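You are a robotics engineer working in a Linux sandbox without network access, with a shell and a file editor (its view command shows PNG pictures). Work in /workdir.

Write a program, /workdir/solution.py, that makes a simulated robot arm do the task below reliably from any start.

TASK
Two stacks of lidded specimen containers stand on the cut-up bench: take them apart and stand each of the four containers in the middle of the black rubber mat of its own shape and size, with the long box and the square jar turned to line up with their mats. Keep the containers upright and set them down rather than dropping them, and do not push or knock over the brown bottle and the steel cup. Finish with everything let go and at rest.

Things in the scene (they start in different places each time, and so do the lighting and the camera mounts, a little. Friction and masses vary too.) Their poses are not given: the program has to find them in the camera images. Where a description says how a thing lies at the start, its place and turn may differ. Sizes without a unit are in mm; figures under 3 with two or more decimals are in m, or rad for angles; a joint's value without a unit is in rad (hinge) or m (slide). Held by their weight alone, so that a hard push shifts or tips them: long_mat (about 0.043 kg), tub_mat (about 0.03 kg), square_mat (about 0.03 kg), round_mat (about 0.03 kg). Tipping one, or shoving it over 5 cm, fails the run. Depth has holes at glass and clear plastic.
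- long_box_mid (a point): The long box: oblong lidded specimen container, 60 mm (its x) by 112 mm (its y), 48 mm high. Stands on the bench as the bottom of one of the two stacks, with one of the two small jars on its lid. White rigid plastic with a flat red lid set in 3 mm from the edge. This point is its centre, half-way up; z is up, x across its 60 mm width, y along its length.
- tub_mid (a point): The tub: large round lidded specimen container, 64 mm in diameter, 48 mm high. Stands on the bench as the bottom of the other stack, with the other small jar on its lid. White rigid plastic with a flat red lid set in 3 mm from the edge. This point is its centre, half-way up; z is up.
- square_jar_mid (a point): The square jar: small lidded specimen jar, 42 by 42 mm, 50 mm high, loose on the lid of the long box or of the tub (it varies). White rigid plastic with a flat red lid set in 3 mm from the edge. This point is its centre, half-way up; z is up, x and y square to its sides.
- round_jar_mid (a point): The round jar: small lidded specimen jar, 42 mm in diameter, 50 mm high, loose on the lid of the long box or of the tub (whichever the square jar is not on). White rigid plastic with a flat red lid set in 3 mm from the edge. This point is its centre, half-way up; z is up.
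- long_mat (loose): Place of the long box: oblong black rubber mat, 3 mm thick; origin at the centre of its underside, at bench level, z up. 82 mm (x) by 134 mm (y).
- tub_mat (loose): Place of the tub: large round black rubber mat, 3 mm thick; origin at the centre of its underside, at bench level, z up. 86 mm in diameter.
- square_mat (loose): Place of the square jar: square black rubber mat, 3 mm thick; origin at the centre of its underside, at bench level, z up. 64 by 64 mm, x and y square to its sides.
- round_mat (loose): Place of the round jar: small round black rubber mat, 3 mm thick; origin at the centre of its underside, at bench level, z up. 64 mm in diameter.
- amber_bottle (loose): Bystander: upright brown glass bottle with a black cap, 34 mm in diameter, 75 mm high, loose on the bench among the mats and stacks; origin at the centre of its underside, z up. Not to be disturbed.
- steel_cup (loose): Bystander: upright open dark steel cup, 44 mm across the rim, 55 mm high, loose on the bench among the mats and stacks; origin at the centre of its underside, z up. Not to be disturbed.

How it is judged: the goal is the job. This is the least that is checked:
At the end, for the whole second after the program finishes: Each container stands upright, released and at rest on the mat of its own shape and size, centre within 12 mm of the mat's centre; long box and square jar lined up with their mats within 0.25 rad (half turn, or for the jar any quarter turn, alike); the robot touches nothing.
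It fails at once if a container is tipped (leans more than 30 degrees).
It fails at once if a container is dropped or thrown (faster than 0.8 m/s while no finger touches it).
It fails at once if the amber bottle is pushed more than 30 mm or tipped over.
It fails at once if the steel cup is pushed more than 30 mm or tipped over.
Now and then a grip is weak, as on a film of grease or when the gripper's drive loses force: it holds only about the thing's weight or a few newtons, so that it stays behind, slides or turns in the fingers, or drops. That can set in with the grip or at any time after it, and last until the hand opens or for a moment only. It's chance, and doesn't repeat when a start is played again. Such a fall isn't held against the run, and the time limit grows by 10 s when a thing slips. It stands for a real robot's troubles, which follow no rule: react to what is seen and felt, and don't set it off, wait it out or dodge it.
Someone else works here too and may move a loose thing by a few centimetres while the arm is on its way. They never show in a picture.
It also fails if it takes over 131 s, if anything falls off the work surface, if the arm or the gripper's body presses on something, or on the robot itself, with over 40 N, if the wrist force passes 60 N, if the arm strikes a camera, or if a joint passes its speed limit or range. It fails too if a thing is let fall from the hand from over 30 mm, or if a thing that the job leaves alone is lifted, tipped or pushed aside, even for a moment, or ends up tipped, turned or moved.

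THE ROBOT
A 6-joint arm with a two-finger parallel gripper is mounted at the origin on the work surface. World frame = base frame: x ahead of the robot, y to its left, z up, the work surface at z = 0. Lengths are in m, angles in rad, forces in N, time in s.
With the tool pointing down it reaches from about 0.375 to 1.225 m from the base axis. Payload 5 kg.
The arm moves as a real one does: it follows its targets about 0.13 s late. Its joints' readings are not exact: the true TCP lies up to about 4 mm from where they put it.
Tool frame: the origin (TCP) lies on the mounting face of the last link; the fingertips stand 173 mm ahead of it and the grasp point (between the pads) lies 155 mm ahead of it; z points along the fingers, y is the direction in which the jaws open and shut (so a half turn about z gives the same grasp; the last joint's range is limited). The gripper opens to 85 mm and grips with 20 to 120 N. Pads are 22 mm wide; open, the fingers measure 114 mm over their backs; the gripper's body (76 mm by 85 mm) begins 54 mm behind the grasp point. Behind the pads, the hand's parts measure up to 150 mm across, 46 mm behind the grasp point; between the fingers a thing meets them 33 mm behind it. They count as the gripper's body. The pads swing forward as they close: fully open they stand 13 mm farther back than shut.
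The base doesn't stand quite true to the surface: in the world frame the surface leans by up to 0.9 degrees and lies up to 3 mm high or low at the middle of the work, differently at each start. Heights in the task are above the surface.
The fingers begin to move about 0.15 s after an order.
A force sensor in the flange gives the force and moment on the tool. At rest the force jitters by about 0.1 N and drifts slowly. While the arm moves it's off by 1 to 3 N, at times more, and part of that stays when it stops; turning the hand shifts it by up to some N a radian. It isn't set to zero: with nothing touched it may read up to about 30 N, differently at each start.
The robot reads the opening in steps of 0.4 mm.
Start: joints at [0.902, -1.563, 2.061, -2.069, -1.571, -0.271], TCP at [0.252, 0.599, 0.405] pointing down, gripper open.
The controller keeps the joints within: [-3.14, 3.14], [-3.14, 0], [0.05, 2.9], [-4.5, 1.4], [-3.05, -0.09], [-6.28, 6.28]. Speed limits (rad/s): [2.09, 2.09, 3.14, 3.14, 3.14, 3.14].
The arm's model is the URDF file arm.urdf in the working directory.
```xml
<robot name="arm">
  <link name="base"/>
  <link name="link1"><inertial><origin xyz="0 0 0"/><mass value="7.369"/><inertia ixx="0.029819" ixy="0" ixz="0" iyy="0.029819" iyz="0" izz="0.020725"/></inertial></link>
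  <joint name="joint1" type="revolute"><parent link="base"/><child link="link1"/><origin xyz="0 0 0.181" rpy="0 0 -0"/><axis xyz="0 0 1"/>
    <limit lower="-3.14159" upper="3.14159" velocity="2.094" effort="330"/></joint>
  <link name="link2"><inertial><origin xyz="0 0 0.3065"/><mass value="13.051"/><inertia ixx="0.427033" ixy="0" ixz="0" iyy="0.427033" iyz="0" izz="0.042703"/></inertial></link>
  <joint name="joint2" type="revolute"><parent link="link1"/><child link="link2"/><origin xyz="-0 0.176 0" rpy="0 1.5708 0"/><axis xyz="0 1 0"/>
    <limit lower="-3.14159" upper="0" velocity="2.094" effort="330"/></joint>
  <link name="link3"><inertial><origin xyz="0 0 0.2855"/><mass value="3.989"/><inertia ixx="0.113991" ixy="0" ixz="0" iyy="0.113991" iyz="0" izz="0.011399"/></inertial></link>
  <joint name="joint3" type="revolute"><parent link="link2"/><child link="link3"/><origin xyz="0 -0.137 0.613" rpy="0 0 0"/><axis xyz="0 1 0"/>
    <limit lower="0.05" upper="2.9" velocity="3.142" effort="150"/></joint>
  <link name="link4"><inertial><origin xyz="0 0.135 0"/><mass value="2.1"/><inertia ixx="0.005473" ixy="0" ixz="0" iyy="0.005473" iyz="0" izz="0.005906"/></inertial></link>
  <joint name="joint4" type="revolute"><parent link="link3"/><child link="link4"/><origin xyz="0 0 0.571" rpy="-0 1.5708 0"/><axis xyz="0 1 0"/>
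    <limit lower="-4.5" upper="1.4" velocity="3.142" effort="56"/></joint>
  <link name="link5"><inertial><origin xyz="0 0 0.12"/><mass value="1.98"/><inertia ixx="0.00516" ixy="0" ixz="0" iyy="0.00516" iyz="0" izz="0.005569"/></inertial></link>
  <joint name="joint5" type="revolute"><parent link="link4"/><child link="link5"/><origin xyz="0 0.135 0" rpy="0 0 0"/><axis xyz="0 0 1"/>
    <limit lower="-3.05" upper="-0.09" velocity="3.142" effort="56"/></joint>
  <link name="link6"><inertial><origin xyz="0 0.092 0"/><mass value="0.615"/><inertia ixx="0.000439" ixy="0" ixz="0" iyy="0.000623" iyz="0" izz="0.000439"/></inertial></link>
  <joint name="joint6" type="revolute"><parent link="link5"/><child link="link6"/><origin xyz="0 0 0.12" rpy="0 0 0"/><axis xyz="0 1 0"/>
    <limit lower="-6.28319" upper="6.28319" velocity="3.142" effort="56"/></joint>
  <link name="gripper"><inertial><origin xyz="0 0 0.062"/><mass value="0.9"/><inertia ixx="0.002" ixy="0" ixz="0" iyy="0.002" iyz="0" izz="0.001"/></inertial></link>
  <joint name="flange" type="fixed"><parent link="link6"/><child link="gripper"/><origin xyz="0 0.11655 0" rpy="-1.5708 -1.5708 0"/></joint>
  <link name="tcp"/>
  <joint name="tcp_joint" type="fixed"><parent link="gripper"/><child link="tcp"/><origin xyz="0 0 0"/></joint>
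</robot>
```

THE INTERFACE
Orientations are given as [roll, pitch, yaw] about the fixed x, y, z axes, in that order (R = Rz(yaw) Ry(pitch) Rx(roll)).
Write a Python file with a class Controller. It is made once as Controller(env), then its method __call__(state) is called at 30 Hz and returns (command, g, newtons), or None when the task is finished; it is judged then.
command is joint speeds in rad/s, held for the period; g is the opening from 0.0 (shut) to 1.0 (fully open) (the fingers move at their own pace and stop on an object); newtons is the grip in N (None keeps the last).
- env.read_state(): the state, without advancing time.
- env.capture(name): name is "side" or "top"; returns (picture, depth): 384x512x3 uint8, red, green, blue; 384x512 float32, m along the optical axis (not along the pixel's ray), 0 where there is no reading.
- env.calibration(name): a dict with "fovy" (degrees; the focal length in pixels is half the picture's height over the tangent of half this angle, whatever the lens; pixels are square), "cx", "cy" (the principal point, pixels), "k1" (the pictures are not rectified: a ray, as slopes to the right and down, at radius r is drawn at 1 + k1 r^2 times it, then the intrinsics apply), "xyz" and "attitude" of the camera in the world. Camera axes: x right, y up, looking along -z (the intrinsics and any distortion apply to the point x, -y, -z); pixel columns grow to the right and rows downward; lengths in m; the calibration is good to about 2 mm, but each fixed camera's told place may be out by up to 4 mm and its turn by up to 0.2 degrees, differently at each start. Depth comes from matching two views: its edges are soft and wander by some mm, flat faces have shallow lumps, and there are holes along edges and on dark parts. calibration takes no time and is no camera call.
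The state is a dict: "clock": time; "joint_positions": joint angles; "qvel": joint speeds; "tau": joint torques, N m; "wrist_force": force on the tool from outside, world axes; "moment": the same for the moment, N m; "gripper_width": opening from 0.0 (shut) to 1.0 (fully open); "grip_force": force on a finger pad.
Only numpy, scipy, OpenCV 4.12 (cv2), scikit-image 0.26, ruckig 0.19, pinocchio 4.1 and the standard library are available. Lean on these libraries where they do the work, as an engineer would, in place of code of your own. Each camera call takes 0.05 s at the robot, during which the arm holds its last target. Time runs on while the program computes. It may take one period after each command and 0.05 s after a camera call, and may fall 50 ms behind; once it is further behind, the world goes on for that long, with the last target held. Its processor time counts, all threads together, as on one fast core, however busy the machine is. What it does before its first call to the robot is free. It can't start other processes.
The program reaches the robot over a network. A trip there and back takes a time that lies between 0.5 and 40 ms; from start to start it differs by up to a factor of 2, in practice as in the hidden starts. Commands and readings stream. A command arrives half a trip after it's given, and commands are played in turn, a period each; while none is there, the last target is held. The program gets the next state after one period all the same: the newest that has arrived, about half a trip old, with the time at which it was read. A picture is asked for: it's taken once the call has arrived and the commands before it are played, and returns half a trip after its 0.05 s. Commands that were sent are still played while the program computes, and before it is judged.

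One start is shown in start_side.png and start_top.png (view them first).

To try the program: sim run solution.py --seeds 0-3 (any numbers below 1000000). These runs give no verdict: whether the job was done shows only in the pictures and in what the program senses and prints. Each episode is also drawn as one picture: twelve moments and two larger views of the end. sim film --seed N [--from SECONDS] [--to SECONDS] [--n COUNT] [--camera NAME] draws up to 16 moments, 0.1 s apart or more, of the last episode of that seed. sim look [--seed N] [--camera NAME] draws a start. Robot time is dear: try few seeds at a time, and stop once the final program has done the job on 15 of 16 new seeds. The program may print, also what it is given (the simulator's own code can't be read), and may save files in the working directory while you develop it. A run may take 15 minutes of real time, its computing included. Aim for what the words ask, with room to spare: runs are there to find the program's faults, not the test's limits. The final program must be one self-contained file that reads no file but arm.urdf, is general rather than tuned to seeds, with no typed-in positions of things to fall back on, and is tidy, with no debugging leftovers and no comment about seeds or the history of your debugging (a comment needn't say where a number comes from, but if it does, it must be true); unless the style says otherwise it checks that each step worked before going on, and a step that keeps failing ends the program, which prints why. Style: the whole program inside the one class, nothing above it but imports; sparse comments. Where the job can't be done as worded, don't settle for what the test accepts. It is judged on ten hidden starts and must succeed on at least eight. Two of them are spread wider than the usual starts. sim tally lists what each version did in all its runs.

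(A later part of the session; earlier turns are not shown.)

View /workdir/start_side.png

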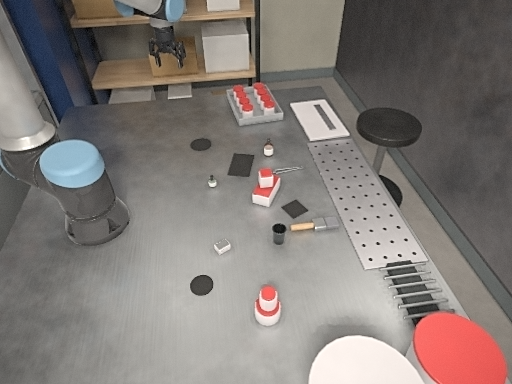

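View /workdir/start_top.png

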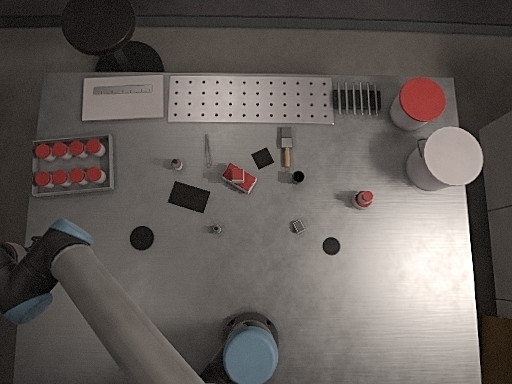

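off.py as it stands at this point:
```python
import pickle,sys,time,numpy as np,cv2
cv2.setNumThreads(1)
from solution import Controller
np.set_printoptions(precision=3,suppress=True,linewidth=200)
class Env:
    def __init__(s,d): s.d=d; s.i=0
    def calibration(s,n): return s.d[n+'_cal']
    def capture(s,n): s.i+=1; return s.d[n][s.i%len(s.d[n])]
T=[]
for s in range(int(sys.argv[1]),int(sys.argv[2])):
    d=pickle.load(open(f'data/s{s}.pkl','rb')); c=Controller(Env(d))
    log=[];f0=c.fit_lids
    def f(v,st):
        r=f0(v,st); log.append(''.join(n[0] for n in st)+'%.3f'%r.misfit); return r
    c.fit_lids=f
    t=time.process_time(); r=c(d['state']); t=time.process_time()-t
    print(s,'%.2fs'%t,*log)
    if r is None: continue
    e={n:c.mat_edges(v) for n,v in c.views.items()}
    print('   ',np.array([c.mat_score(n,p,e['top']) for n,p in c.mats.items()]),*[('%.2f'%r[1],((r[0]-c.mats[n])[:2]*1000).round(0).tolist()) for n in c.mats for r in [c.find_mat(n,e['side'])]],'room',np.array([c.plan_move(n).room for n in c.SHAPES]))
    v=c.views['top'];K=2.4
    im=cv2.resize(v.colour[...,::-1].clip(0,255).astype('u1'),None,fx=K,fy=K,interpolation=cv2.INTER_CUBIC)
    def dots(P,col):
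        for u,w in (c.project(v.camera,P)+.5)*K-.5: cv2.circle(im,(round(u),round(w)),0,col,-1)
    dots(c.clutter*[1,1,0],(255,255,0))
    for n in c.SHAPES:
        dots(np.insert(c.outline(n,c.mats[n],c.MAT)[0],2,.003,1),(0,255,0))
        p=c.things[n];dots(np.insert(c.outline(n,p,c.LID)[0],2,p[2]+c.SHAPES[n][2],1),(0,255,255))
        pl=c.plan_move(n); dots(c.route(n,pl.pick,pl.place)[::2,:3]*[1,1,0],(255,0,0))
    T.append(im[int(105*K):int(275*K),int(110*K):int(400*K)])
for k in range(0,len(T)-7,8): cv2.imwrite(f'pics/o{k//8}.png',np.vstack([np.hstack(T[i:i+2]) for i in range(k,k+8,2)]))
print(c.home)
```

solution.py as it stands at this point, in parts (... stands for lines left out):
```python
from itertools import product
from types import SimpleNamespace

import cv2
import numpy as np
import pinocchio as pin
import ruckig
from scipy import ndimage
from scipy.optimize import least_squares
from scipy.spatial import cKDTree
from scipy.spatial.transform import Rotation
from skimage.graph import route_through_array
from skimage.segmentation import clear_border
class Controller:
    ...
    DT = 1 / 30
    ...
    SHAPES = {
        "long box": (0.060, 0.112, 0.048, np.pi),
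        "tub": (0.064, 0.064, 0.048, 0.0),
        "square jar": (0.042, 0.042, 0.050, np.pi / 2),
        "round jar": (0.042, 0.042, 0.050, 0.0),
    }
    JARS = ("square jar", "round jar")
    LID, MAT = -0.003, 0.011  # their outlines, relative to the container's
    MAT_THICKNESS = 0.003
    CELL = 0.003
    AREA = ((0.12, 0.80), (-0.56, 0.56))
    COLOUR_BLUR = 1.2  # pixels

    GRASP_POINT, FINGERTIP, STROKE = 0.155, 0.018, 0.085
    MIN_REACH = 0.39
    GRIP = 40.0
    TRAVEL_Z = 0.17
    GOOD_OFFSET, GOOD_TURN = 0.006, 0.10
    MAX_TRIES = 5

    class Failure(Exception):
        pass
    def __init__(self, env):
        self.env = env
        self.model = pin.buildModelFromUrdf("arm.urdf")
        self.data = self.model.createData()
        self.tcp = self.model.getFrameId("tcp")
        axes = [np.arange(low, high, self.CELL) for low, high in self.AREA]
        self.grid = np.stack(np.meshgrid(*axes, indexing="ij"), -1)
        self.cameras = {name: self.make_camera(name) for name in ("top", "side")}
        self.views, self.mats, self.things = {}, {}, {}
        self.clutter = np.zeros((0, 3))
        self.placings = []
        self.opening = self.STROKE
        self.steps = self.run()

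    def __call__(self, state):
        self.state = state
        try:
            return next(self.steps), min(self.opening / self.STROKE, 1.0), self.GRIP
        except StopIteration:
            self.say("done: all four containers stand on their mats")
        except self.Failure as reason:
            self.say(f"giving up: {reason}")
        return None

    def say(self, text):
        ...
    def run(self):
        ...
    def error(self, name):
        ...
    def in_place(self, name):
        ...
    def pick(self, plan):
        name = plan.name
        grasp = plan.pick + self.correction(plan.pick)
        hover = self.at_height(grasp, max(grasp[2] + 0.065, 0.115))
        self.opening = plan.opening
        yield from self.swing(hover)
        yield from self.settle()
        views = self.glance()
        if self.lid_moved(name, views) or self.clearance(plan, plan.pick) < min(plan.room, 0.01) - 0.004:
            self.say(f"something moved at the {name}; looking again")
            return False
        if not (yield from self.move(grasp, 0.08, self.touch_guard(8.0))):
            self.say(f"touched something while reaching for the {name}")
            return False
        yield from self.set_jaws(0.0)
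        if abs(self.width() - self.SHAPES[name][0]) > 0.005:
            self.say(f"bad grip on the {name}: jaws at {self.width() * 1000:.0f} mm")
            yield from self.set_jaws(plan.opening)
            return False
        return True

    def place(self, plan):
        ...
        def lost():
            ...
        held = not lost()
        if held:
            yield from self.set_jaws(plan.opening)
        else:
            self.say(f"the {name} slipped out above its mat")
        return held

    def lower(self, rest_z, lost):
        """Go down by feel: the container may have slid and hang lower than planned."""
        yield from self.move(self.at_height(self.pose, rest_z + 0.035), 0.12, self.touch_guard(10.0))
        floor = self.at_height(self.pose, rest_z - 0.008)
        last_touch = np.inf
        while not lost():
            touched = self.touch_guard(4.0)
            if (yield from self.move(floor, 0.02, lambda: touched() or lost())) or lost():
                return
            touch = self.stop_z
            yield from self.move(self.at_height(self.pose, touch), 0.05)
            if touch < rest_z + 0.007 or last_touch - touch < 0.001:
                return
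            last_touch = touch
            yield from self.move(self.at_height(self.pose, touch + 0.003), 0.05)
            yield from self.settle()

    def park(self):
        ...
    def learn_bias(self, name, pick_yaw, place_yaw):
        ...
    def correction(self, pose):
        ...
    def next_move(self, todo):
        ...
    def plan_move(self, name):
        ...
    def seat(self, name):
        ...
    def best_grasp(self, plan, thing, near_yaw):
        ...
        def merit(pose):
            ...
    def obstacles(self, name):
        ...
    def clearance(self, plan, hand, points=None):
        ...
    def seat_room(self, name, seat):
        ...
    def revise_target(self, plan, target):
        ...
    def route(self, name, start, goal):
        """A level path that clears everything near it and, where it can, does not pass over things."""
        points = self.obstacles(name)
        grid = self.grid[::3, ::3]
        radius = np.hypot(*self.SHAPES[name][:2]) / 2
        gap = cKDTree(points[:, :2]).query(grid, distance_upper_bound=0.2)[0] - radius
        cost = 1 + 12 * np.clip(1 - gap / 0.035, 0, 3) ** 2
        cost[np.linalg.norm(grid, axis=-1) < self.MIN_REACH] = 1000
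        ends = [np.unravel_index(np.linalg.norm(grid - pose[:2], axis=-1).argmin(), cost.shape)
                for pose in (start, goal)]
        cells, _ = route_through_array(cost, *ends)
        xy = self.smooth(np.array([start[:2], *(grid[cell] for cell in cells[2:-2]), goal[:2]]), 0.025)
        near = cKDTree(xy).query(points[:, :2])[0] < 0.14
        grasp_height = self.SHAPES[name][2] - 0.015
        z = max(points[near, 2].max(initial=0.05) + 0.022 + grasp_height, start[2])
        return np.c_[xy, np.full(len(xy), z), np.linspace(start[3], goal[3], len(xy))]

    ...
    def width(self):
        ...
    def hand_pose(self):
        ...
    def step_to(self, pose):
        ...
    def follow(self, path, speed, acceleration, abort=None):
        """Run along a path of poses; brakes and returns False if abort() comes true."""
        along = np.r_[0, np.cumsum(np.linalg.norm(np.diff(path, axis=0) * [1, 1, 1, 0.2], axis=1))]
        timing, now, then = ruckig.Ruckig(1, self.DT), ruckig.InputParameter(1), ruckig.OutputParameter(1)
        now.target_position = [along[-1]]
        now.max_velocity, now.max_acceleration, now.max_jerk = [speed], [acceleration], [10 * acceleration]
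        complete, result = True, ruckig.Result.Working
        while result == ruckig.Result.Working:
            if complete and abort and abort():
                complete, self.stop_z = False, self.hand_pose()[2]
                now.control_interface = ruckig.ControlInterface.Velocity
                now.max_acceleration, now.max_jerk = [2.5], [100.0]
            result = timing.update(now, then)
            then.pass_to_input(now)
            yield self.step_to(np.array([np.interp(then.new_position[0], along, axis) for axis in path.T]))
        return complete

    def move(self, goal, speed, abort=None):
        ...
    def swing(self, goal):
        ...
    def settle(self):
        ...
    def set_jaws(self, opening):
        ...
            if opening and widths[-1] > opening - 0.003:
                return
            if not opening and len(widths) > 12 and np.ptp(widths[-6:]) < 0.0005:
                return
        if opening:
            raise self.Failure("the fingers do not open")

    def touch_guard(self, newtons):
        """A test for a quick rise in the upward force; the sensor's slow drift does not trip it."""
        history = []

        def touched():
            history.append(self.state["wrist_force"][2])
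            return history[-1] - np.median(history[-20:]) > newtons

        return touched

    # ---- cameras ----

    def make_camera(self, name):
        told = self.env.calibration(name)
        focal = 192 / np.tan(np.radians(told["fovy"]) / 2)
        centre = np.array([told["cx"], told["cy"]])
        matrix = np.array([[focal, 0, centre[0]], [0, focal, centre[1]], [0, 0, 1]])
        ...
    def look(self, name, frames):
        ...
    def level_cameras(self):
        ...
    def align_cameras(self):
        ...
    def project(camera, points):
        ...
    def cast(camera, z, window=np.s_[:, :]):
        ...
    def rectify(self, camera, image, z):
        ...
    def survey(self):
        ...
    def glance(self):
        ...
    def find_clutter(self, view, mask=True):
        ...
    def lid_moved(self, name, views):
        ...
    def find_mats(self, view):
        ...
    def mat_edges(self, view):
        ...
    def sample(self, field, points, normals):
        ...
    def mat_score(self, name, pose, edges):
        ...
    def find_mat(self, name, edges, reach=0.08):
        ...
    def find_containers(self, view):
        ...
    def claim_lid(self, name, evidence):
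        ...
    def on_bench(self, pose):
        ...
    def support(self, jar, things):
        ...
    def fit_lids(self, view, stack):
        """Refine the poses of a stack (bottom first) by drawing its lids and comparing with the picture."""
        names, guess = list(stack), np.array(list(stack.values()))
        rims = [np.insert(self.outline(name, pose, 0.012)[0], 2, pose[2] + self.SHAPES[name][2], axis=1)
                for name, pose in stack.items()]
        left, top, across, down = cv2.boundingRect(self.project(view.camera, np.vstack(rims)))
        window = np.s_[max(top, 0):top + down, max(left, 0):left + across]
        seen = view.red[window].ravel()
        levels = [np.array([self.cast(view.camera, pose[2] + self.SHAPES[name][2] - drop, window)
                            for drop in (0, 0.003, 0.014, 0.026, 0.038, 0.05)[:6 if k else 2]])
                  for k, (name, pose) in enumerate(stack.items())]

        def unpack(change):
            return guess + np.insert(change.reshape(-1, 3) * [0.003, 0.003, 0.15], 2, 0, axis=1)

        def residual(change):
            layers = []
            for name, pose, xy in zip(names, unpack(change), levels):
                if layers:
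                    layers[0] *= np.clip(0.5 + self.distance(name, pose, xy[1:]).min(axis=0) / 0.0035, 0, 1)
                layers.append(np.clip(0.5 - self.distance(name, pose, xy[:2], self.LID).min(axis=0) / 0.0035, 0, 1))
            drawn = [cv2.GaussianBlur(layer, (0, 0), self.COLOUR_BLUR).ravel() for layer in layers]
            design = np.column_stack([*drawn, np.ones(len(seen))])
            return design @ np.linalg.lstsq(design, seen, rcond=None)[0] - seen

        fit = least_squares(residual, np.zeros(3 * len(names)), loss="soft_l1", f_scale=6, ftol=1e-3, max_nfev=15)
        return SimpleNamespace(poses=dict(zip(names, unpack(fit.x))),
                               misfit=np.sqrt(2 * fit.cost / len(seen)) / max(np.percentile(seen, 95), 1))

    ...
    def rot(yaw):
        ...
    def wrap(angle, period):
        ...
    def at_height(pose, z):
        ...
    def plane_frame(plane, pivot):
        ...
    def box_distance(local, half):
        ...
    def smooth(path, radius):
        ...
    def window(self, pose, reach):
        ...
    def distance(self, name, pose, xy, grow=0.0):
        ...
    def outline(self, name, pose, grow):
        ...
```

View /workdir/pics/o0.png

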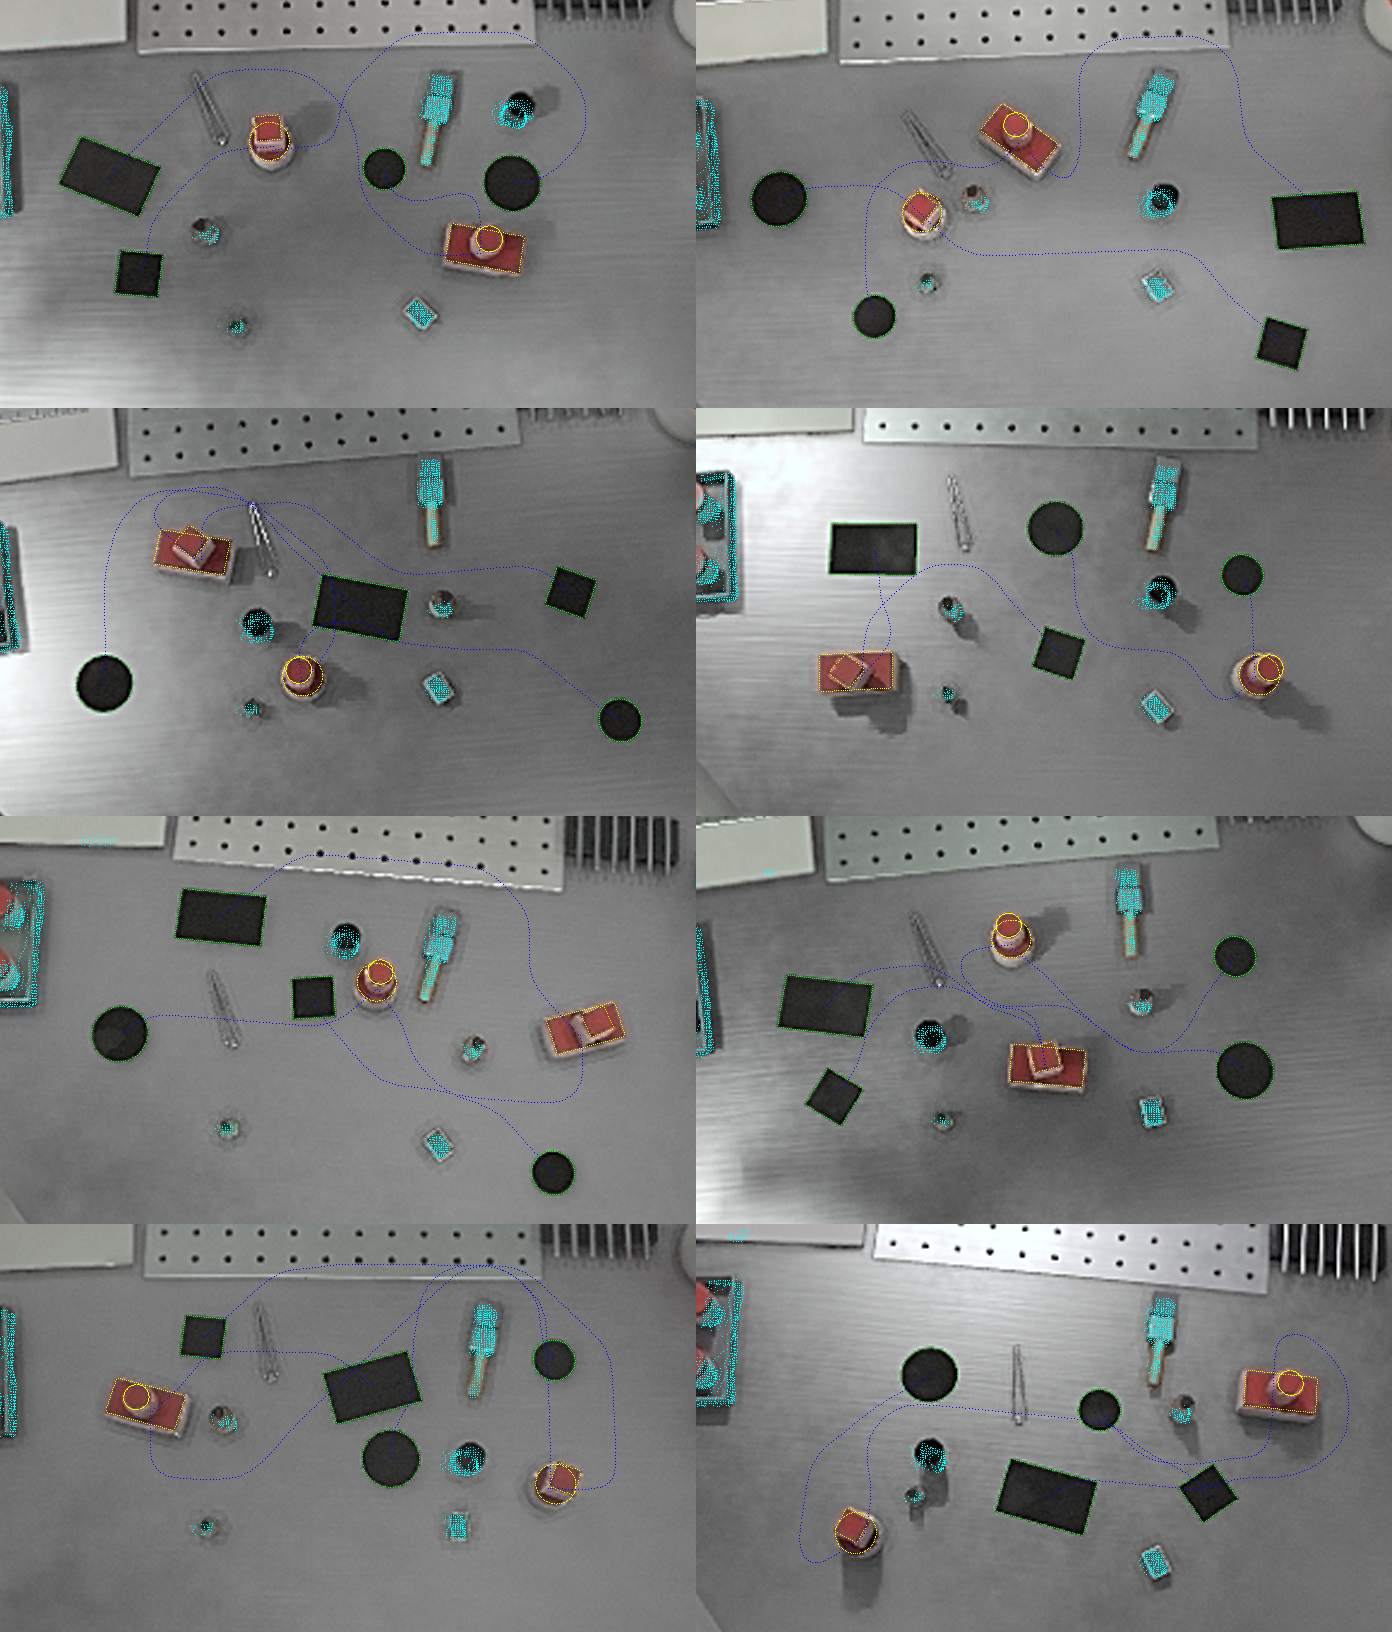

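```bash
cd /workdir; cat > tune.py <<'E'
exec(open('off.py').read().split('T=[]')[0])
src=open('solution.py').read()
cs=[]
for s in range(16):
    d=pickle.load(open(f'data/s{s}.pkl','rb')); c=Controller(Env(d)); c(d['state']); cs.append(c)
for th in (.002,.004,.006):
  ns={};exec(src.replace('(0, 0.003, 0.014','(0, %f, 0.014'%th),ns)
  for b in (1.2,1.4,1.6,1.8):
    m=[]
    for c in cs:
        c.COLOUR_BLUR=b
        for j in c.JARS:
            u=c.support(c.things[j],c.things)
            m.append(ns['Controller'].fit_lids(c,c.views['top'],{u:c.things[u],j:c.things[j]}).misfit)
    print(th,b,np.mean(m))
E
OMP_NUM_THREADS=1 python3 tune.py
```

```text
0.002 1.2 0.049782740908684744
0.002 1.4 0.04095008983536197
0.002 1.6 0.03465810214328886
0.002 1.8 0.03244691565255521
0.004 1.2 0.04884950566299337
0.004 1.4 0.04023793464547255
0.004 1.6 0.03433619496161325
0.004 1.8 0.03268926341673377
0.006 1.2 0.0483257782270562
0.006 1.4 0.04005594502137106
0.006 1.6 0.03467468639249008
0.006 1.8 0.03353036335119243
```

```bash
cd /workdir; sed -i 's/COLOUR_BLUR = 1.2/COLOUR_BLUR = 1.8/; s|cost = 1 + 12 \* np.clip(1 - gap / 0.035, 0, 3) \*\* 2|cost = 1 + 5 * np.clip(1 - gap / 0.025, 0, 4) ** 2|; s|radius = np.hypot(\*self.SHAPES\[name\]\[:2\]) / 2|radius = self.SHAPES[name][1] / 2 + 0.008|' solution.py
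cat > tune.py <<'E'
exec(open('off.py').read().split('T=[]')[0])
for s in range(16):
    d=pickle.load(open(f'data/s{s}.pkl','rb')); c=Controller(Env(d)); c(d['state'])
    j='square jar';u=c.support(c.things[j],c.things)
    f=c.fit_lids(c.views['side'],{u:c.things[u],j:c.things[j]})
    print(s,u,f.poses[j]-c.things[j],f.poses[u]-c.things[u],round(f.misfit,3))
E
export OMP_NUM_THREADS=1; python3 tune.py; python3 off.py 0 16 | grep -v room
cat > wrap.py <<'E'

import pickle as _p, time as _t
_Base = Controller
class Controller(_Base):
    def __init__(s, env):
        s.L=[]; s.caps=[]; s.ev=[]
        class E:
            calibration=staticmethod(env.calibration)
            def capture(_, n):
                r=env.capture(n); s.caps.append((s.state['clock'],n,r)); return r
        super().__init__(E())
    def __call__(s, state):
        try: r=super().__call__(state)
        except Exception:
            import traceback; print(traceback.format_exc()); r=None
        g=s.steps; st=[]
        while g is not None: st.append(g.__name__); g=g.gi_yieldfrom
        s.L.append((state,s.pose.copy(),s.hand_pose(),s.opening,'/'.join(st[1:3])))
        if r is None or (state['clock']>128 and len(s.L)%100==0):
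            f='/workdir/data/r_%d.pkl'%(_t.time()*1e6); print(f)
            _p.dump(dict(L=s.L,caps=s.caps,ev=s.ev,cal={n:s.env.calibration(n) for n in s.cameras}),open(f,'wb'))
        return r
    def pick(s,plan):
        s.say(f'  pick {plan.name} at {plan.pick.round(3)} -> {plan.place.round(3)} room {plan.room:.3f} h {plan.height:.3f} sh {plan.shift} corr {(s.correction(plan.place)[:2]*1000).round(1)}')
        return (yield from super().pick(plan))
    def lower(s,z,*a):
        r=yield from super().lower(z,*a)
        s.say(f'  lowered to {1000*(s.pose[2]-z):.1f} w {s.width()*1000:.1f} F {s.state["grip_force"]:.1f}')
        return r
E
cat > go.sh <<'E'
cat solution.py wrap.py > dbg.py; sim run dbg.py --seeds $1 > run.log; grep -v data/r_ run.log
python3 - <<'X'
import re,os
for b in re.split(r'(?m)^seed ',open('run.log').read())[1:]:
    for f in re.findall(r'/workdir/data/r_\d+.pkl',b):
        if os.path.exists(f): os.rename(f,'data/run%s.pkl'%b.split(':')[0])
X
E
time bash go.sh 0-1
```

```text
0 tub [0.001 0.003 0.    0.061] [0.001 0.002 0.    0.572] 0.018
1 tub [ 0.001  0.002  0.    -0.018] [ 0.    -0.001  0.     0.126] 0.034
2 long box [-0.001 -0.001  0.    -0.018] [-0.001  0.     0.     0.003] 0.068
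3 long box [ 0.     0.003  0.    -0.078] [-0.     0.003  0.     0.027] 0.051
4 long box [0.002 0.001 0.    0.108] [ 0.003  0.002  0.    -0.016] 0.031
5 long box [ 0.001  0.002  0.    -0.066] [0.001 0.002 0.    0.005] 0.04
6 tub [-0.001  0.003  0.    -0.049] [-0.001  0.004  0.     0.526] 0.036
7 tub [ 0.     0.002  0.    -0.095] [0.003 0.    0.    1.516] 0.034
8 tub [-0.     0.003  0.    -0.029] [-0.001  0.001  0.    -0.072] 0.042
9 tub [0.003 0.    0.    0.033] [ 0.002  0.001  0.    -1.188] 0.02
10 tub [ 0.002  0.003  0.    -0.007] [0.001 0.002 0.    0.887] 0.026
11 tub [-0.     0.003  0.     0.024] [-0.001 -0.     0.    -0.306] 0.027
12 tub [ 0.002 -0.001  0.    -0.022] [ 0.003 -0.     0.    -2.712] 0.026
13 tub [-0.     0.001  0.     0.101] [ 0.001 -0.001  0.    -0.303] 0.038
14 long box [ 0.002 -0.001  0.    -0.059] [ 0.001 -0.002  0.    -0.023] 0.077
15 long box [ 0.001  0.001  0.    -0.05 ] [-0.     0.002  0.     0.029] 0.036
0 0.69s ls0.047 ls0.037 lr0.026 ts0.027 ts0.026 tr0.045
1 0.66s ls0.036 ls0.039 lr0.024 ts0.017 ts0.017 tr0.037
2 0.66s ts0.043 ts0.046 tr0.028 ls0.062 ls0.052 lr0.065
3 0.69s ts0.068 ts0.074 tr0.050 ls0.045 ls0.042 lr0.044
4 0.69s ts0.063 ts0.060 tr0.038 ls0.032 ls0.032 lr0.047
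5 0.68s ts0.080 ts0.066 tr0.050 ls0.045 ls0.043 lr0.054
6 0.77s ls0.048 ls0.045 lr0.036 ts0.025 ts0.024 tr0.052
7 0.79s ls0.041 ls0.040 lr0.035 ts0.014 ts0.014 tr0.039
8 0.81s ls0.039 ls0.038 lr0.027 ts0.022 ts0.021 tr0.049
9 0.74s ts0.030 ts0.029 tr0.054 ls0.058 ls0.057 lr0.051
10 0.74s ls0.052 ls0.050 lr0.031 ts0.022 ts0.021 tr0.043
11 0.77s ls0.029 ls0.030 lr0.027 ts0.025 ts0.025 tr0.042
12 0.77s ls0.049 ls0.050 lr0.050 ts0.026 ts0.026 tr0.052
13 0.78s ls0.042 ls0.046 lr0.035 ts0.023 ts0.022 tr0.049
14 0.77s ts0.047 ts0.045 tr0.025 ls0.040 ls0.040 lr0.052
15 0.75s ts0.063 ts0.069 tr0.041 ls0.043 ls0.041 lr0.061
[ 0.252  0.602  0.248 -0.398]
seed 0: stopped at 10.02 s: the force at the wrist passed 60 N (10.02 s, 0.67 s of it while the program computed)
  peaks (forces smoothed over 0.04 s; joint_speed as a share of its limit): {'wrist_N': 61.09, 'joint_speed': 0.6}
  printed:
    [  0.0 s]   pick square jar at [0.617 0.099 0.078 0.003] -> [ 0.427  0.298  0.033 -0.109] room 0.045 h 0.030 sh 0.0 corr [-0. -0.]
seed 1: stopped at 10.88 s: the force at the wrist passed 60 N (10.88 s, 0.58 s of it while the program computed)
  peaks (forces smoothed over 0.04 s; joint_speed as a share of its limit): {'wrist_N': 65.8, 'joint_speed': 0.59}
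  printed:
    [  0.0 s]   pick round jar at [0.627 0.032 0.078 0.   ] -> [0.368 0.254 0.033 0.175] room 0.042 h 0.030 sh 0.0 corr [-0. -0.]
seed 0 drawn, picture: /workdir/pics/film_18_0.png
seed 1 drawn, picture: /workdir/pics/film_18_1.png
2 run

real	0m13.145s
user	0m0.054s
sys	0m0.002s
```

```bash
cd /workdir; python3 - <<'E'
t=open('wrap.py').read()
t=t.replace("s.L=[]; s.caps=[]; s.ev=[]","f='/workdir/data/r_%d.pkl'%(_t.time()*1e6); print(f); s.f=open(f,'wb',buffering=0); s.f.write(_p.dumps(('cal',{n:env.calibration(n) for n in ('top','side')})))")
t=t.replace("s.caps.append((s.state['clock'],n,r))","s.f.write(_p.dumps(('cap',s.state['clock'],n,r)))")
a=t.index("        s.L.append"); b=t.index("        return r\n    def pick")
t=t[:a]+"        s.f.write(_p.dumps(('L',state,s.pose.copy(),s.hand_pose(),s.opening,'/'.join(st[1:3]))))\n"+t[b:]
open('wrap.py','w').write(t)
E
cat > tr.py <<'E'
import pickle,sys,numpy as np
np.set_printoptions(precision=1,suppress=True,linewidth=200,floatmode='fixed')
def load(s):
    f=open(f'data/run{s}.pkl','rb');R=[]
    try:
        while 1:R.append(pickle.load(f))
    except Exception: return R
if __name__=='__main__':
  L=[r for r in load(sys.argv[1]) if r[0]=='L' and float(sys.argv[2])<=r[1]['clock']<=float(sys.argv[3])]
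  for _,s,p,h,o,n in L[::int(sys.argv[4])]:
    print('%.2f'%s['clock'],n,p[:3]*1000,(h-p)[:3]*1000,'F',s['wrist_force'],'w %.1f g %.1f'%(s['gripper_width']*85,s['grip_force']))
E
bash go.sh 0; python3 tr.py 0 2 9.7 5;python3 tr.py 0 9.7 11 1
```

View /workdir/pics/film_18_0.png

```text
seed 0: stopped at 10.04 s: the force at the wrist passed 60 N (10.04 s, 0.65 s of it while the program computed)
  peaks (forces smoothed over 0.04 s; joint_speed as a share of its limit): {'wrist_N': 63.09, 'joint_speed': 0.6}
  printed:
    [  0.0 s]   pick square jar at [0.617 0.099 0.078 0.012] -> [ 0.427  0.298  0.033 -0.11 ] room 0.049 h 0.030 sh 0.0 corr [-0. -0.]
seed 0 drawn, picture: /workdir/pics/film_19_0.png
1 run
2.01 pick/pick [443.0 464.4 216.9] [-84.4  73.6  12.7] F [ 1.9  7.0 -8.6] w 66.1 g 0.0
2.17 pick/pick [523.9 361.1 202.0] [-76.7  99.2  14.3] F [ 0.8  7.2 -8.9] w 66.1 g 0.0
2.34 pick/pick [581.2 245.3 187.3] [-54.6 112.1  14.3] F [ 3.6  7.9 -9.1] w 66.1 g 0.0
2.51 pick/pick [608.3 150.6 176.0] [-26.5  93.8  11.3] F [  1.4   3.2 -10.6] w 66.1 g 0.0
2.67 pick/pick [616.4 102.8 155.8] [-8.2 49.8 19.8] F [ 2.3  3.7 -9.1] w 66.1 g 0.0
2.84 pick/pick [616.9  99.4 143.0] [-0.9  8.6 12.2] F [ 1.1  3.4 -9.9] w 66.1 g 0.0
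3.01 pick/pick [616.9  99.4 143.0] [-0.3  0.8  1.1] F [ 0.4  5.0 -9.3] w 66.1 g 0.0
3.29 pick/pick [616.9  99.4 142.5] [-0.0  0.0  0.5] F [ 0.9  5.6 -9.2] w 66.1 g 0.0
3.46 pick/pick [616.9  99.4 131.5] [0.2 0.0 9.8] F [ 0.7  5.9 -7.9] w 66.1 g 0.0
3.62 pick/pick [616.9  99.4 118.2] [ 0.1  0.0 12.7] F [ 0.5  5.1 -9.7] w 66.1 g 0.0
3.79 pick/pick [616.9  99.4 104.8] [ 0.1  0.0 12.9] F [ 0.8  5.0 -8.7] w 66.1 g 0.0
3.96 pick/pick [616.9  99.4  91.5] [ 0.0  0.0 12.9] F [ 0.6  5.8 -9.0] w 66.1 g 0.0
4.12 pick/pick [616.9  99.4  79.3] [ 0.1 -0.0 11.8] F [ 0.9  4.6 -9.1] w 66.1 g 0.0
4.29 pick/pick [616.9  99.4  78.0] [-0.1  0.0  2.4] F [ 0.6  5.6 -9.7] w 66.1 g 0.0
4.46 pick/pick [616.9  99.4  78.0] [-0.0  0.0  0.2] F [ 0.8  5.5 -9.4] w 61.5 g 0.0
4.62 pick/pick [616.9  99.4  78.0] [ 0.2 -0.0  0.2] F [ 0.7  5.0 -7.0] w 41.7 g 40.4
4.79 place/move [616.9  99.4  78.5] [ 0.2 -0.0 -0.3] F [ 0.5  5.5 -6.4] w 41.7 g 40.4
4.96 place/move [616.9  99.4  94.3] [ -0.2  -0.0 -14.4] F [  0.6   5.6 -11.0] w 41.7 g 40.1
5.12 place/move [616.9  99.4 119.2] [ -0.2  -0.0 -23.3] F [ -0.6   5.3 -11.2] w 41.7 g 40.1
5.29 place/move [616.9  99.4 133.6] [  0.1   0.0 -14.2] F [ 1.2  5.0 -9.7] w 41.7 g 40.1
5.46 place/follow [615.9 100.3 133.8] [ 1.3 -0.9 -1.8] F [ 0.5  5.0 -9.3] w 41.7 g 40.1
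5.62 place/follow [602.4 111.8 133.8] [ 12.1 -10.4  -0.1] F [  1.3   5.1 -10.0] w 41.7 g 40.1
5.79 place/follow [575.6 140.2 133.8] [ 24.6 -26.0  -0.0] F [ 2.1  3.3 -9.2] w 41.7 g 40.1
5.96 place/follow [561.3 183.8 133.8] [ 14.6 -40.3  -0.1] F [ 0.9  4.7 -9.3] w 41.7 g 40.1
6.12 place/follow [549.8 228.5 133.8] [ 12.5 -42.6  -0.0] F [ 0.9  5.6 -9.7] w 41.7 g 40.1
6.29 place/follow [517.4 261.3 133.8] [ 29.8 -32.6   0.0] F [ 1.1  4.8 -9.0] w 41.7 g 40.1
6.46 place/follow [474.0 276.8 133.8] [ 41.0 -16.2   0.1] F [  1.8   6.2 -10.4] w 41.7 g 40.1
6.62 place/follow [439.4 289.1 133.8] [ 33.5 -12.3   0.1] F [ 0.2  5.5 -9.6] w 41.7 g 40.1
6.79 place/follow [427.2 298.1 133.8] [13.7 -8.5 -0.0] F [  0.2   5.4 -10.1] w 41.7 g 40.1
6.96 place/settle [426.6 298.5 133.8] [ 1.9 -1.4 -0.0] F [ 0.6  5.7 -9.7] w 41.7 g 40.1
7.12 place/lower [426.6 298.5 133.8] [ 0.1 -0.1  0.0] F [ 1.2  5.4 -9.8] w 41.7 g 40.1
7.41 place/lower [426.6 298.5 123.0] [0.0 0.0 9.9] F [ 1.2  5.6 -8.9] w 41.7 g 40.1
7.58 place/lower [426.6 298.5 103.0] [ 0.2  0.1 18.3] F [  1.8   6.0 -10.0] w 41.7 g 40.1
7.74 place/lower [426.6 298.5  83.0] [ 0.1  0.0 19.2] F [ 1.1  6.1 -9.5] w 41.7 g 40.1
7.91 place/lower [426.6 298.5  68.5] [ 0.1  0.0 13.9] F [ 1.4  6.6 -9.4] w 41.7 g 40.1
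8.07 place/lower [426.6 298.5  67.5] [-0.2 -0.1  2.5] F [  1.7   6.3 -10.5] w 41.7 g 40.1
8.24 place/lower [426.6 298.5  64.2] [-0.1 -0.0  2.9] F [ 1.2  5.6 -9.2] w 41.7 g 40.1
8.41 place/lower [426.6 298.5  60.9] [-0.1 -0.0  3.2] F [ 1.1  5.4 -9.4] w 41.7 g 40.1
8.57 place/lower [426.6 298.5  57.6] [-0.0 -0.0  3.2] F [ 1.4  5.5 -9.9] w 41.7 g 40.1
8.74 place/lower [426.6 298.5  54.2] [-0.0 -0.0  3.2] F [ 1.6  5.5 -9.5] w 41.7 g 40.1
8.91 place/lower [426.6 298.5  50.9] [-0.1 -0.0  3.2] F [ 1.3  5.3 -9.5] w 41.7 g 40.1
9.07 place/lower [426.6 298.5  47.6] [-0.0 -0.0  3.2] F [ 1.1  5.2 -9.5] w 41.7 g 40.1
9.24 place/lower [426.6 298.5  44.2] [-0.0 -0.0  3.2] F [ 1.2  5.6 -9.6] w 41.7 g 40.1
9.41 place/lower [426.6 298.5  40.9] [-0.0 -0.0  3.2] F [ 1.1  5.7 -9.3] w 41.7 g 40.1
9.57 place/lower [426.6 298.5  37.6] [-0.0 -0.0  3.2] F [ 1.5  5.5 -9.8] w 41.7 g 40.1
9.71 place/lower [426.6 298.5  34.9] [-0.0 -0.0  3.2] F [  1.3   5.4 -10.0] w 41.7 g 40.1
9.74 place/lower [426.6 298.5  34.2] [-0.0 -0.0  3.2] F [ 1.1  5.4 -9.7] w 41.7 g 40.1
9.78 place/lower [426.6 298.5  33.6] [-0.0 -0.0  3.2] F [ 1.2  5.3 -9.5] w 41.7 g 40.1
9.81 place/lower [426.6 298.5  32.9] [-0.0 -0.0  3.2] F [ 1.3  5.2 -9.5] w 41.7 g 40.1
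9.84 place/lower [426.6 298.5  32.2] [-0.0 -0.0  3.2] F [ 1.5  5.4 -9.1] w 41.7 g 40.1
9.88 place/lower [426.6 298.5  31.6] [-0.0 -0.0  3.2] F [ 1.3  5.7 -9.5] w 41.7 g 40.1
9.91 place/lower [426.6 298.5  30.9] [-0.0 -0.0  3.2] F [ 1.2  5.5 -9.5] w 41.7 g 40.1
9.94 place/lower [426.6 298.5  30.2] [-0.0 -0.0  3.2] F [ 1.4  5.7 -9.7] w 41.7 g 40.1
9.97 place/lower [426.6 298.5  29.6] [-0.0 -0.0  3.2] F [ 0.8  5.5 -9.5] w 41.7 g 40.1
10.01 place/lower [426.6 298.5  29.3] [0.1 0.0 2.9] F [-23.1  -3.8  43.7] w 41.7 g 45.5
```

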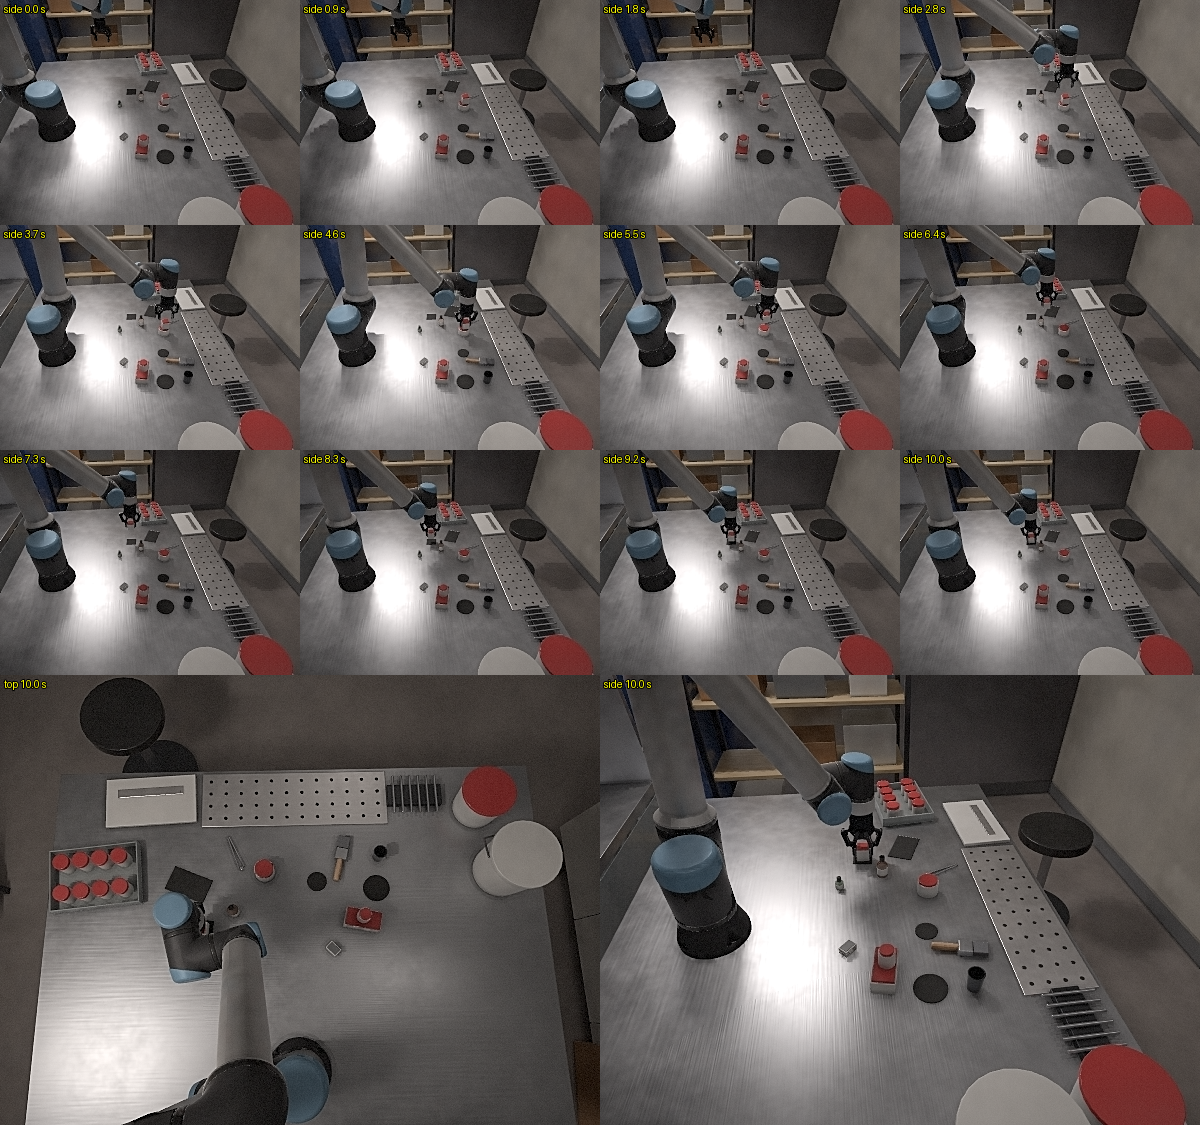

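```bash
cd /workdir; python3 - <<'E'
t=open('solution.py').read()
t=t.replace("GRIP = 40.0","GRIP = 20.0  # light, so that a container gives in the fingers before the wrist is overloaded")
a=t.index("    def lower("); b=t.index("    def park(")
t=t[:a]+'''    def lower(self, rest_z, lost):
        """Go down by feel: the container may have slid and hang lower than planned."""
        yield from self.move(self.at_height(self.pose, rest_z + 0.034), 0.10, lost)
        last_touch = np.inf
        while (yield from self.feel_down(rest_z + 0.005, 0.013, lost)):
            if last_touch - self.pose[2] < 0.001:
                return
            last_touch = self.pose[2]
            yield from self.move(self.pose + [0, 0, 0.003, 0], 0.05)
            yield from self.settle()
        yield from self.feel_down(rest_z - 0.008, 0.006, lost)

'''+t[b:]
a=t.index("    def touch_guard("); b=t.index("    # ---- cameras")
t=t[:a]+'''    def feel_down(self, z, speed, abort=lambda: False):
        """Creep down to z; on a quick rise in upward force, take back the arm's lag and return True."""
        forces = []
        while self.pose[2] > z and not abort():
            forces.append(self.state["wrist_force"][2])
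            if forces[-1] - np.median(forces[-20:]) > 4.0:
                yield self.step_to(self.at_height(self.pose, self.hand_pose()[2] + 0.0003))
                return True
            yield self.step_to(self.pose - [0, 0, speed * self.DT, 0])
        return False

'''+t[b:]
t=t.replace('''        forces = []
        while self.pose[2] > z and not abort():
            forces.append(self.state["wrist_force"][2])
            if forces[-1] - np.median(forces[-20:]) > 4.0:''','''        while self.pose[2] > z and not abort():
            if self.lift_forces[-1] - np.median(self.lift_forces) > 4.0:''')
t=t.replace("        self.state = state\n","        self.state = state\n        self.lift_forces.append(state[\"wrist_force\"][2])\n")
t=t.replace("        self.placings = []\n","        self.placings = []\n        self.lift_forces = deque(maxlen=20)\n")
t=t.replace("from itertools","from collections import deque\nfrom itertools")
t=t.replace("complete, self.stop_z = False, self.hand_pose()[2]","complete = False")
t=t.replace('''        if not (yield from self.move(grasp, 0.08, self.touch_guard(8.0))):
            self.say(f"touched something while reaching for the {name}")
            return False
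''','''        tips_at_lid = self.things[name][2] + self.SHAPES[name][2] + 0.008
        yield from self.move(self.at_height(grasp, tips_at_lid + 0.008), 0.12)
        if (yield from self.feel_down(tips_at_lid - 0.010, 0.013)):
            self.say(f"touched something while reaching for the {name}")
            return False
        yield from self.move(grasp, 0.08)
''')
open('solution.py','w').write(t)
E
bash go.sh 0-3; python3 tr.py 0 0 15 1 | grep -B8 -A12 -m1 place/set_jaws
```

```text
seed 0: ran (63.42 s, 1.75 s of it while the program computed)
  peaks (forces smoothed over 0.04 s; joint_speed as a share of its limit): {'wrist_N': 29.38, 'joint_speed': 0.71}
  printed:
    [  0.1 s]   pick square jar at [0.617 0.099 0.078 0.038] -> [ 0.427  0.298  0.033 -0.11 ] room 0.043 h 0.030 sh 0.0 corr [-0. -0.]
    [ 12.8 s]   lowered to -0.3 w 41.7 F 23.9
    [ 15.3 s] square jar is 1.3 mm and 0.01 rad off its mat
    [ 15.3 s]   pick round jar at [ 0.451 -0.205  0.078  0.   ] -> [ 0.578 -0.068  0.033  0.   ] room 0.034 h 0.030 sh 0.0 corr [-0.6  0.1]
    [ 26.6 s]   lowered to 0.4 w 41.3 F 22.2
    [ 29.7 s] round jar is 1.4 mm and 0.00 rad off its mat
    [ 29.7 s]   pick long box at [ 0.446 -0.206  0.028 -0.206] -> [ 0.576  0.346  0.031 -0.401] room 0.059 h 0.028 sh 0.0 corr [-0.5  0.2]
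    [ 43.4 s]   lowered to 0.8 w 59.4 F 24.1
    [ 45.9 s] long box is 2.0 mm and 0.01 rad off its mat
    [ 45.9 s]   pick tub at [0.612 0.101 0.028 0.   ] -> [ 0.552 -0.259  0.031  0.873] room 0.046 h 0.028 sh 0.0 corr [-0.4  0.8]
    [ 58.2 s]   lowered to 0.6 w 63.2 F 24.3
    [ 61.7 s] tub is 1.9 mm and 0.00 rad off its mat
    [ 61.7 s] done: all four containers stand on their mats
seed 1: ran (66.09 s, 1.57 s of it while the program computed)
  peaks (forces smoothed over 0.04 s; joint_speed as a share of its limit): {'wrist_N': 26.88, 'joint_speed': 0.71}
  printed:
    [  0.0 s]   pick round jar at [0.627 0.032 0.078 0.   ] -> [0.368 0.254 0.033 0.175] room 0.041 h 0.030 sh 0.0 corr [-0. -0.]
    [ 13.7 s]   lowered to -0.6 w 41.3 F 23.0
    [ 16.2 s] round jar is 2.0 mm and 0.00 rad off its mat
    [ 16.2 s]   pick square jar at [0.51  0.172 0.078 0.863] -> [ 0.305 -0.347  0.033 -0.336] room 0.035 h 0.030 sh 0.0 corr [0.7 0.1]
    [ 29.2 s]   lowered to 0.2 w 42.0 F 21.9
    [ 32.8 s] square jar is 2.2 mm and 0.03 rad off its mat
    [ 32.8 s]   pick tub at [0.513 0.175 0.028 0.   ] -> [0.553 0.401 0.031 0.   ] room 0.025 h 0.028 sh 0.0 corr [ 1.3 -0.4]
    [ 44.4 s]   lowered to 0.9 w 63.2 F 23.8
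    [ 46.9 s] tub is 0.9 mm and 0.00 rad off its mat
    [ 46.9 s]   pick long box at [ 0.623  0.03   0.028 -0.691] -> [ 0.488 -0.419  0.031  0.03 ] room 0.023 h 0.028 sh 0.0 corr [ 1.5 -0.8]
    [ 60.8 s]   lowered to 0.7 w 59.4 F 24.4
    [ 64.3 s] long box is 2.3 mm and 0.01 rad off its mat
    [ 64.3 s] done: all four containers stand on their mats
seed 2: stopped at 65.53 s: the program stopped with an error, or used up its computing time (65.53 s, 1.53 s of it while the program computed)
  peaks (forces smoothed over 0.04 s; joint_speed as a share of its limit): {'wrist_N': 25.34, 'joint_speed': 0.75}; upsets: ['long_mat was moved 19 mm at 2.9 s']
  printed:
    Traceback (most recent call last):
      File "/workdir/dbg.py", line 749, in __call__
        s.f.write(_p.dumps(('L',state,s.pose.copy(),s.hand_pose(),s.opening,'/'.join(st[1:3]))))
        ~~~~~~~~~^^^^^^^^^^^^^^^^^^^^^^^^^^^^^^^^^^^^^^^^^^^^^^^^^^^^^^^^^^^^^^^^^^^^^^^^^^^^^^^
    OSError: [Errno 27] File too large
    [  0.1 s]   pick round jar at [0.433 0.066 0.078 0.   ] -> [ 0.329 -0.401  0.033  0.   ] room 0.163 h 0.030 sh 0.0 corr [-0. -0.]
    [ 13.4 s]   lowered to 1.0 w 41.3 F 22.1
    [ 17.0 s] round jar is 3.6 mm and 0.00 rad off its mat
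    [ 17.0 s]   pick square jar at [ 0.632  0.205  0.078 -0.695] -> [ 0.53  -0.354  0.033 -0.445] room 0.125 h 0.030 sh 0.0 corr [-1.6 -0. ]
    [ 29.9 s]   lowered to 0.8 w 41.7 F 23.0
    [ 33.3 s] square jar is 1.9 mm and 0.05 rad off its mat
    [ 33.3 s]   pick long box at [ 0.631  0.211  0.028 -0.245] -> [ 0.551 -0.04   0.031 -0.28 ] room 0.040 h 0.028 sh 0.0 corr [-1.6  0.3]
    [ 45.5 s]   lowered to 0.4 w 59.4 F 26.5
    [ 48.5 s] long box is 1.9 mm and 0.00 rad off its mat
    [ 48.5 s]   pick tub at [ 0.431  0.063  0.028 -0.349] -> [ 0.453  0.361  0.031 -0.   ] room 0.038 h 0.028 sh 0.0 corr [-2.   0.4]
    [ 56.3 s] the tub's mat is blocked; taking it back
    [ 59.0 s] the tub's mat is blocked; taking it back
    [ 62.5 s]   lowered to 4.5 w 62.9 F 31.0
    [ 65.3 s] tub is 299.7 mm and 0.00 rad off its mat
    [ 65.3 s]   pick tub at [ 0.432  0.062  0.028 -0.349] -> [0.453 0.361 0.031 0.   ] room 0.039 h 0.028 sh 0.0 corr [-2.   0.4]
seed 3: stopped at 61.52 s: the program stopped with an error, or used up its computing time (61.52 s, 1.57 s of it while the program computed)
  peaks (forces smoothed over 0.04 s; joint_speed as a share of its limit): {'wrist_N': 44.93, 'joint_speed': 0.75}; upsets: ['long_mat was moved 25 mm at 2.2 s']
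  printed:
    Traceback (most recent call last):
      File "/workdir/dbg.py", line 749, in __call__
        s.f.write(_p.dumps(('L',state,s.pose.copy(),s.hand_pose(),s.opening,'/'.join(st[1:3]))))
        ~~~~~~~~~^^^^^^^^^^^^^^^^^^^^^^^^^^^^^^^^^^^^^^^^^^^^^^^^^^^^^^^^^^^^^^^^^^^^^^^^^^^^^^^
    OSError: [Errno 27] File too large
    [  0.1 s]   pick square jar at [ 0.399  0.287  0.078 -0.752] -> [ 0.444 -0.008  0.033 -0.296] room 0.090 h 0.030 sh 0.0 corr [-0. -0.]
    [ 12.8 s]   lowered to -0.8 w 46.3 F 19.7
    [ 15.7 s] square jar is 0.6 mm and 0.19 rad off its mat
    [ 15.7 s]   pick round jar at [ 0.416 -0.301  0.078  0.   ] -> [ 0.57  -0.284  0.033  0.   ] room 0.067 h 0.030 sh 0.0 corr [ 0.3 -0. ]
    [ 26.9 s]   lowered to 0.6 w 41.3 F 21.7
    [ 30.2 s] round jar is 1.5 mm and 0.00 rad off its mat
    [ 30.2 s]   pick square jar at [ 0.444 -0.008  0.033 -0.082] -> [ 0.444 -0.008  0.033 -0.29 ] room 0.094 h 0.030 sh 0.0 corr [0.7 0.5]
    [ 41.2 s]   lowered to 0.3 w 41.3 F 28.3
    [ 44.1 s] square jar is 1.0 mm and 0.01 rad off its mat
    [ 44.1 s]   pick tub at [ 0.413 -0.297  0.028  0.   ] -> [ 0.637  0.001  0.031 -0.   ] room 0.066 h 0.028 sh 0.0 corr [0.5 0.4]
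    [ 56.6 s]   lowered to 1.7 w 62.9 F 24.2
    [ 59.5 s] tub is 2.8 mm and 0.00 rad off its mat
    [ 59.5 s]   pick long box at [0.404 0.285 0.028 0.07 ] -> [0.586 0.301 0.031 0.015] room 0.057 h 0.028 sh 0.0 corr [0.8 0.5]
seed 0 drawn, picture: /workdir/pics/film_23_0.png
seed 1 drawn, picture: /workdir/pics/film_23_1.png
seed 2 drawn, picture: /workdir/pics/film_23_2.png
seed 3 drawn, picture: /workdir/pics/film_23_3.png
4 run
12.50 place/lower [426.7 298.4  32.8] [-0.0 -0.0  0.9] F [ 1.7  5.8 -9.5] w 41.7 g 20.4
12.53 place/lower [426.7 298.4  32.6] [-0.1 -0.0  0.9] F [ 1.5  6.2 -9.5] w 41.7 g 20.4
12.57 place/lower [426.7 298.4  32.4] [-0.0 -0.0  0.9] F [ 1.5  6.1 -9.8] w 41.7 g 20.4
12.60 place/lower [426.7 298.4  32.2] [-0.1 -0.0  0.9] F [ 1.9  5.9 -9.5] w 41.7 g 20.4
12.63 place/lower [426.7 298.4  32.0] [-0.1 -0.0  0.9] F [ 1.3  5.9 -9.3] w 41.7 g 20.4
12.67 place/lower [426.7 298.4  31.8] [-0.0 -0.0  0.9] F [ 1.1  5.5 -9.6] w 41.7 g 20.4
12.70 place/lower [426.7 298.4  31.6] [-0.1 -0.0  0.9] F [ 1.0  5.3 -7.9] w 41.7 g 20.6
12.73 place/lower [426.7 298.4  32.7] [-0.0 -0.0 -0.3] F [-8.1  1.9 10.3] w 41.7 g 22.5
12.77 place/set_jaws [426.7 298.4  32.7] [ 0.0  0.0 -0.4] F [-13.8  -0.7  22.7] w 41.7 g 23.9
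12.80 place/set_jaws [426.7 298.4  32.7] [ 0.0  0.0 -0.3] F [-12.2   0.3  17.9] w 41.7 g 23.5
12.83 place/set_jaws [426.7 298.4  32.7] [-0.0 -0.0 -0.2] F [-4.9  2.7  3.0] w 41.7 g 21.8
12.87 place/set_jaws [426.7 298.4  32.7] [-0.0 -0.0 -0.2] F [-0.6  4.5 -5.8] w 41.7 g 20.9
12.90 place/set_jaws [426.7 298.4  32.7] [-0.0 -0.0 -0.1] F [ 1.5  5.9 -9.2] w 41.7 g 20.4
12.93 place/set_jaws [426.7 298.4  32.7] [-0.0 -0.0 -0.1] F [ 1.3  5.9 -9.3] w 42.0 g 1.1
12.97 place/set_jaws [426.7 298.4  32.7] [-0.0  0.0 -0.1] F [ 1.5  5.5 -8.5] w 46.3 g 0.0
13.00 place/set_jaws [426.7 298.4  32.7] [-0.0  0.0 -0.0] F [ 1.7  5.6 -8.8] w 51.2 g 0.0
13.03 place/set_jaws [426.7 298.4  32.7] [ 0.0  0.0 -0.0] F [ 1.6  5.7 -8.7] w 55.8 g 0.0
13.07 place/set_jaws [426.7 298.4  32.7] [ 0.0  0.0 -0.0] F [ 1.9  5.8 -8.9] w 60.8 g 0.0
13.10 park/move [426.7 298.4  32.7] [ 0.0  0.0 -0.1] F [ 1.6  5.7 -9.0] w 65.0 g 0.0
13.13 park/move [426.7 298.4  33.2] [ 0.0  0.0 -0.5] F [ 1.4  5.8 -8.5] w 66.1 g 0.0
13.17 park/move [426.7 298.4  34.3] [-0.0  0.0 -1.7] F [ 1.6  5.9 -8.7] w 66.1 g 0.0
Exception ignored on flushing sys.stdout:
BrokenPipeError: [Errno 32] Broken pipe
```

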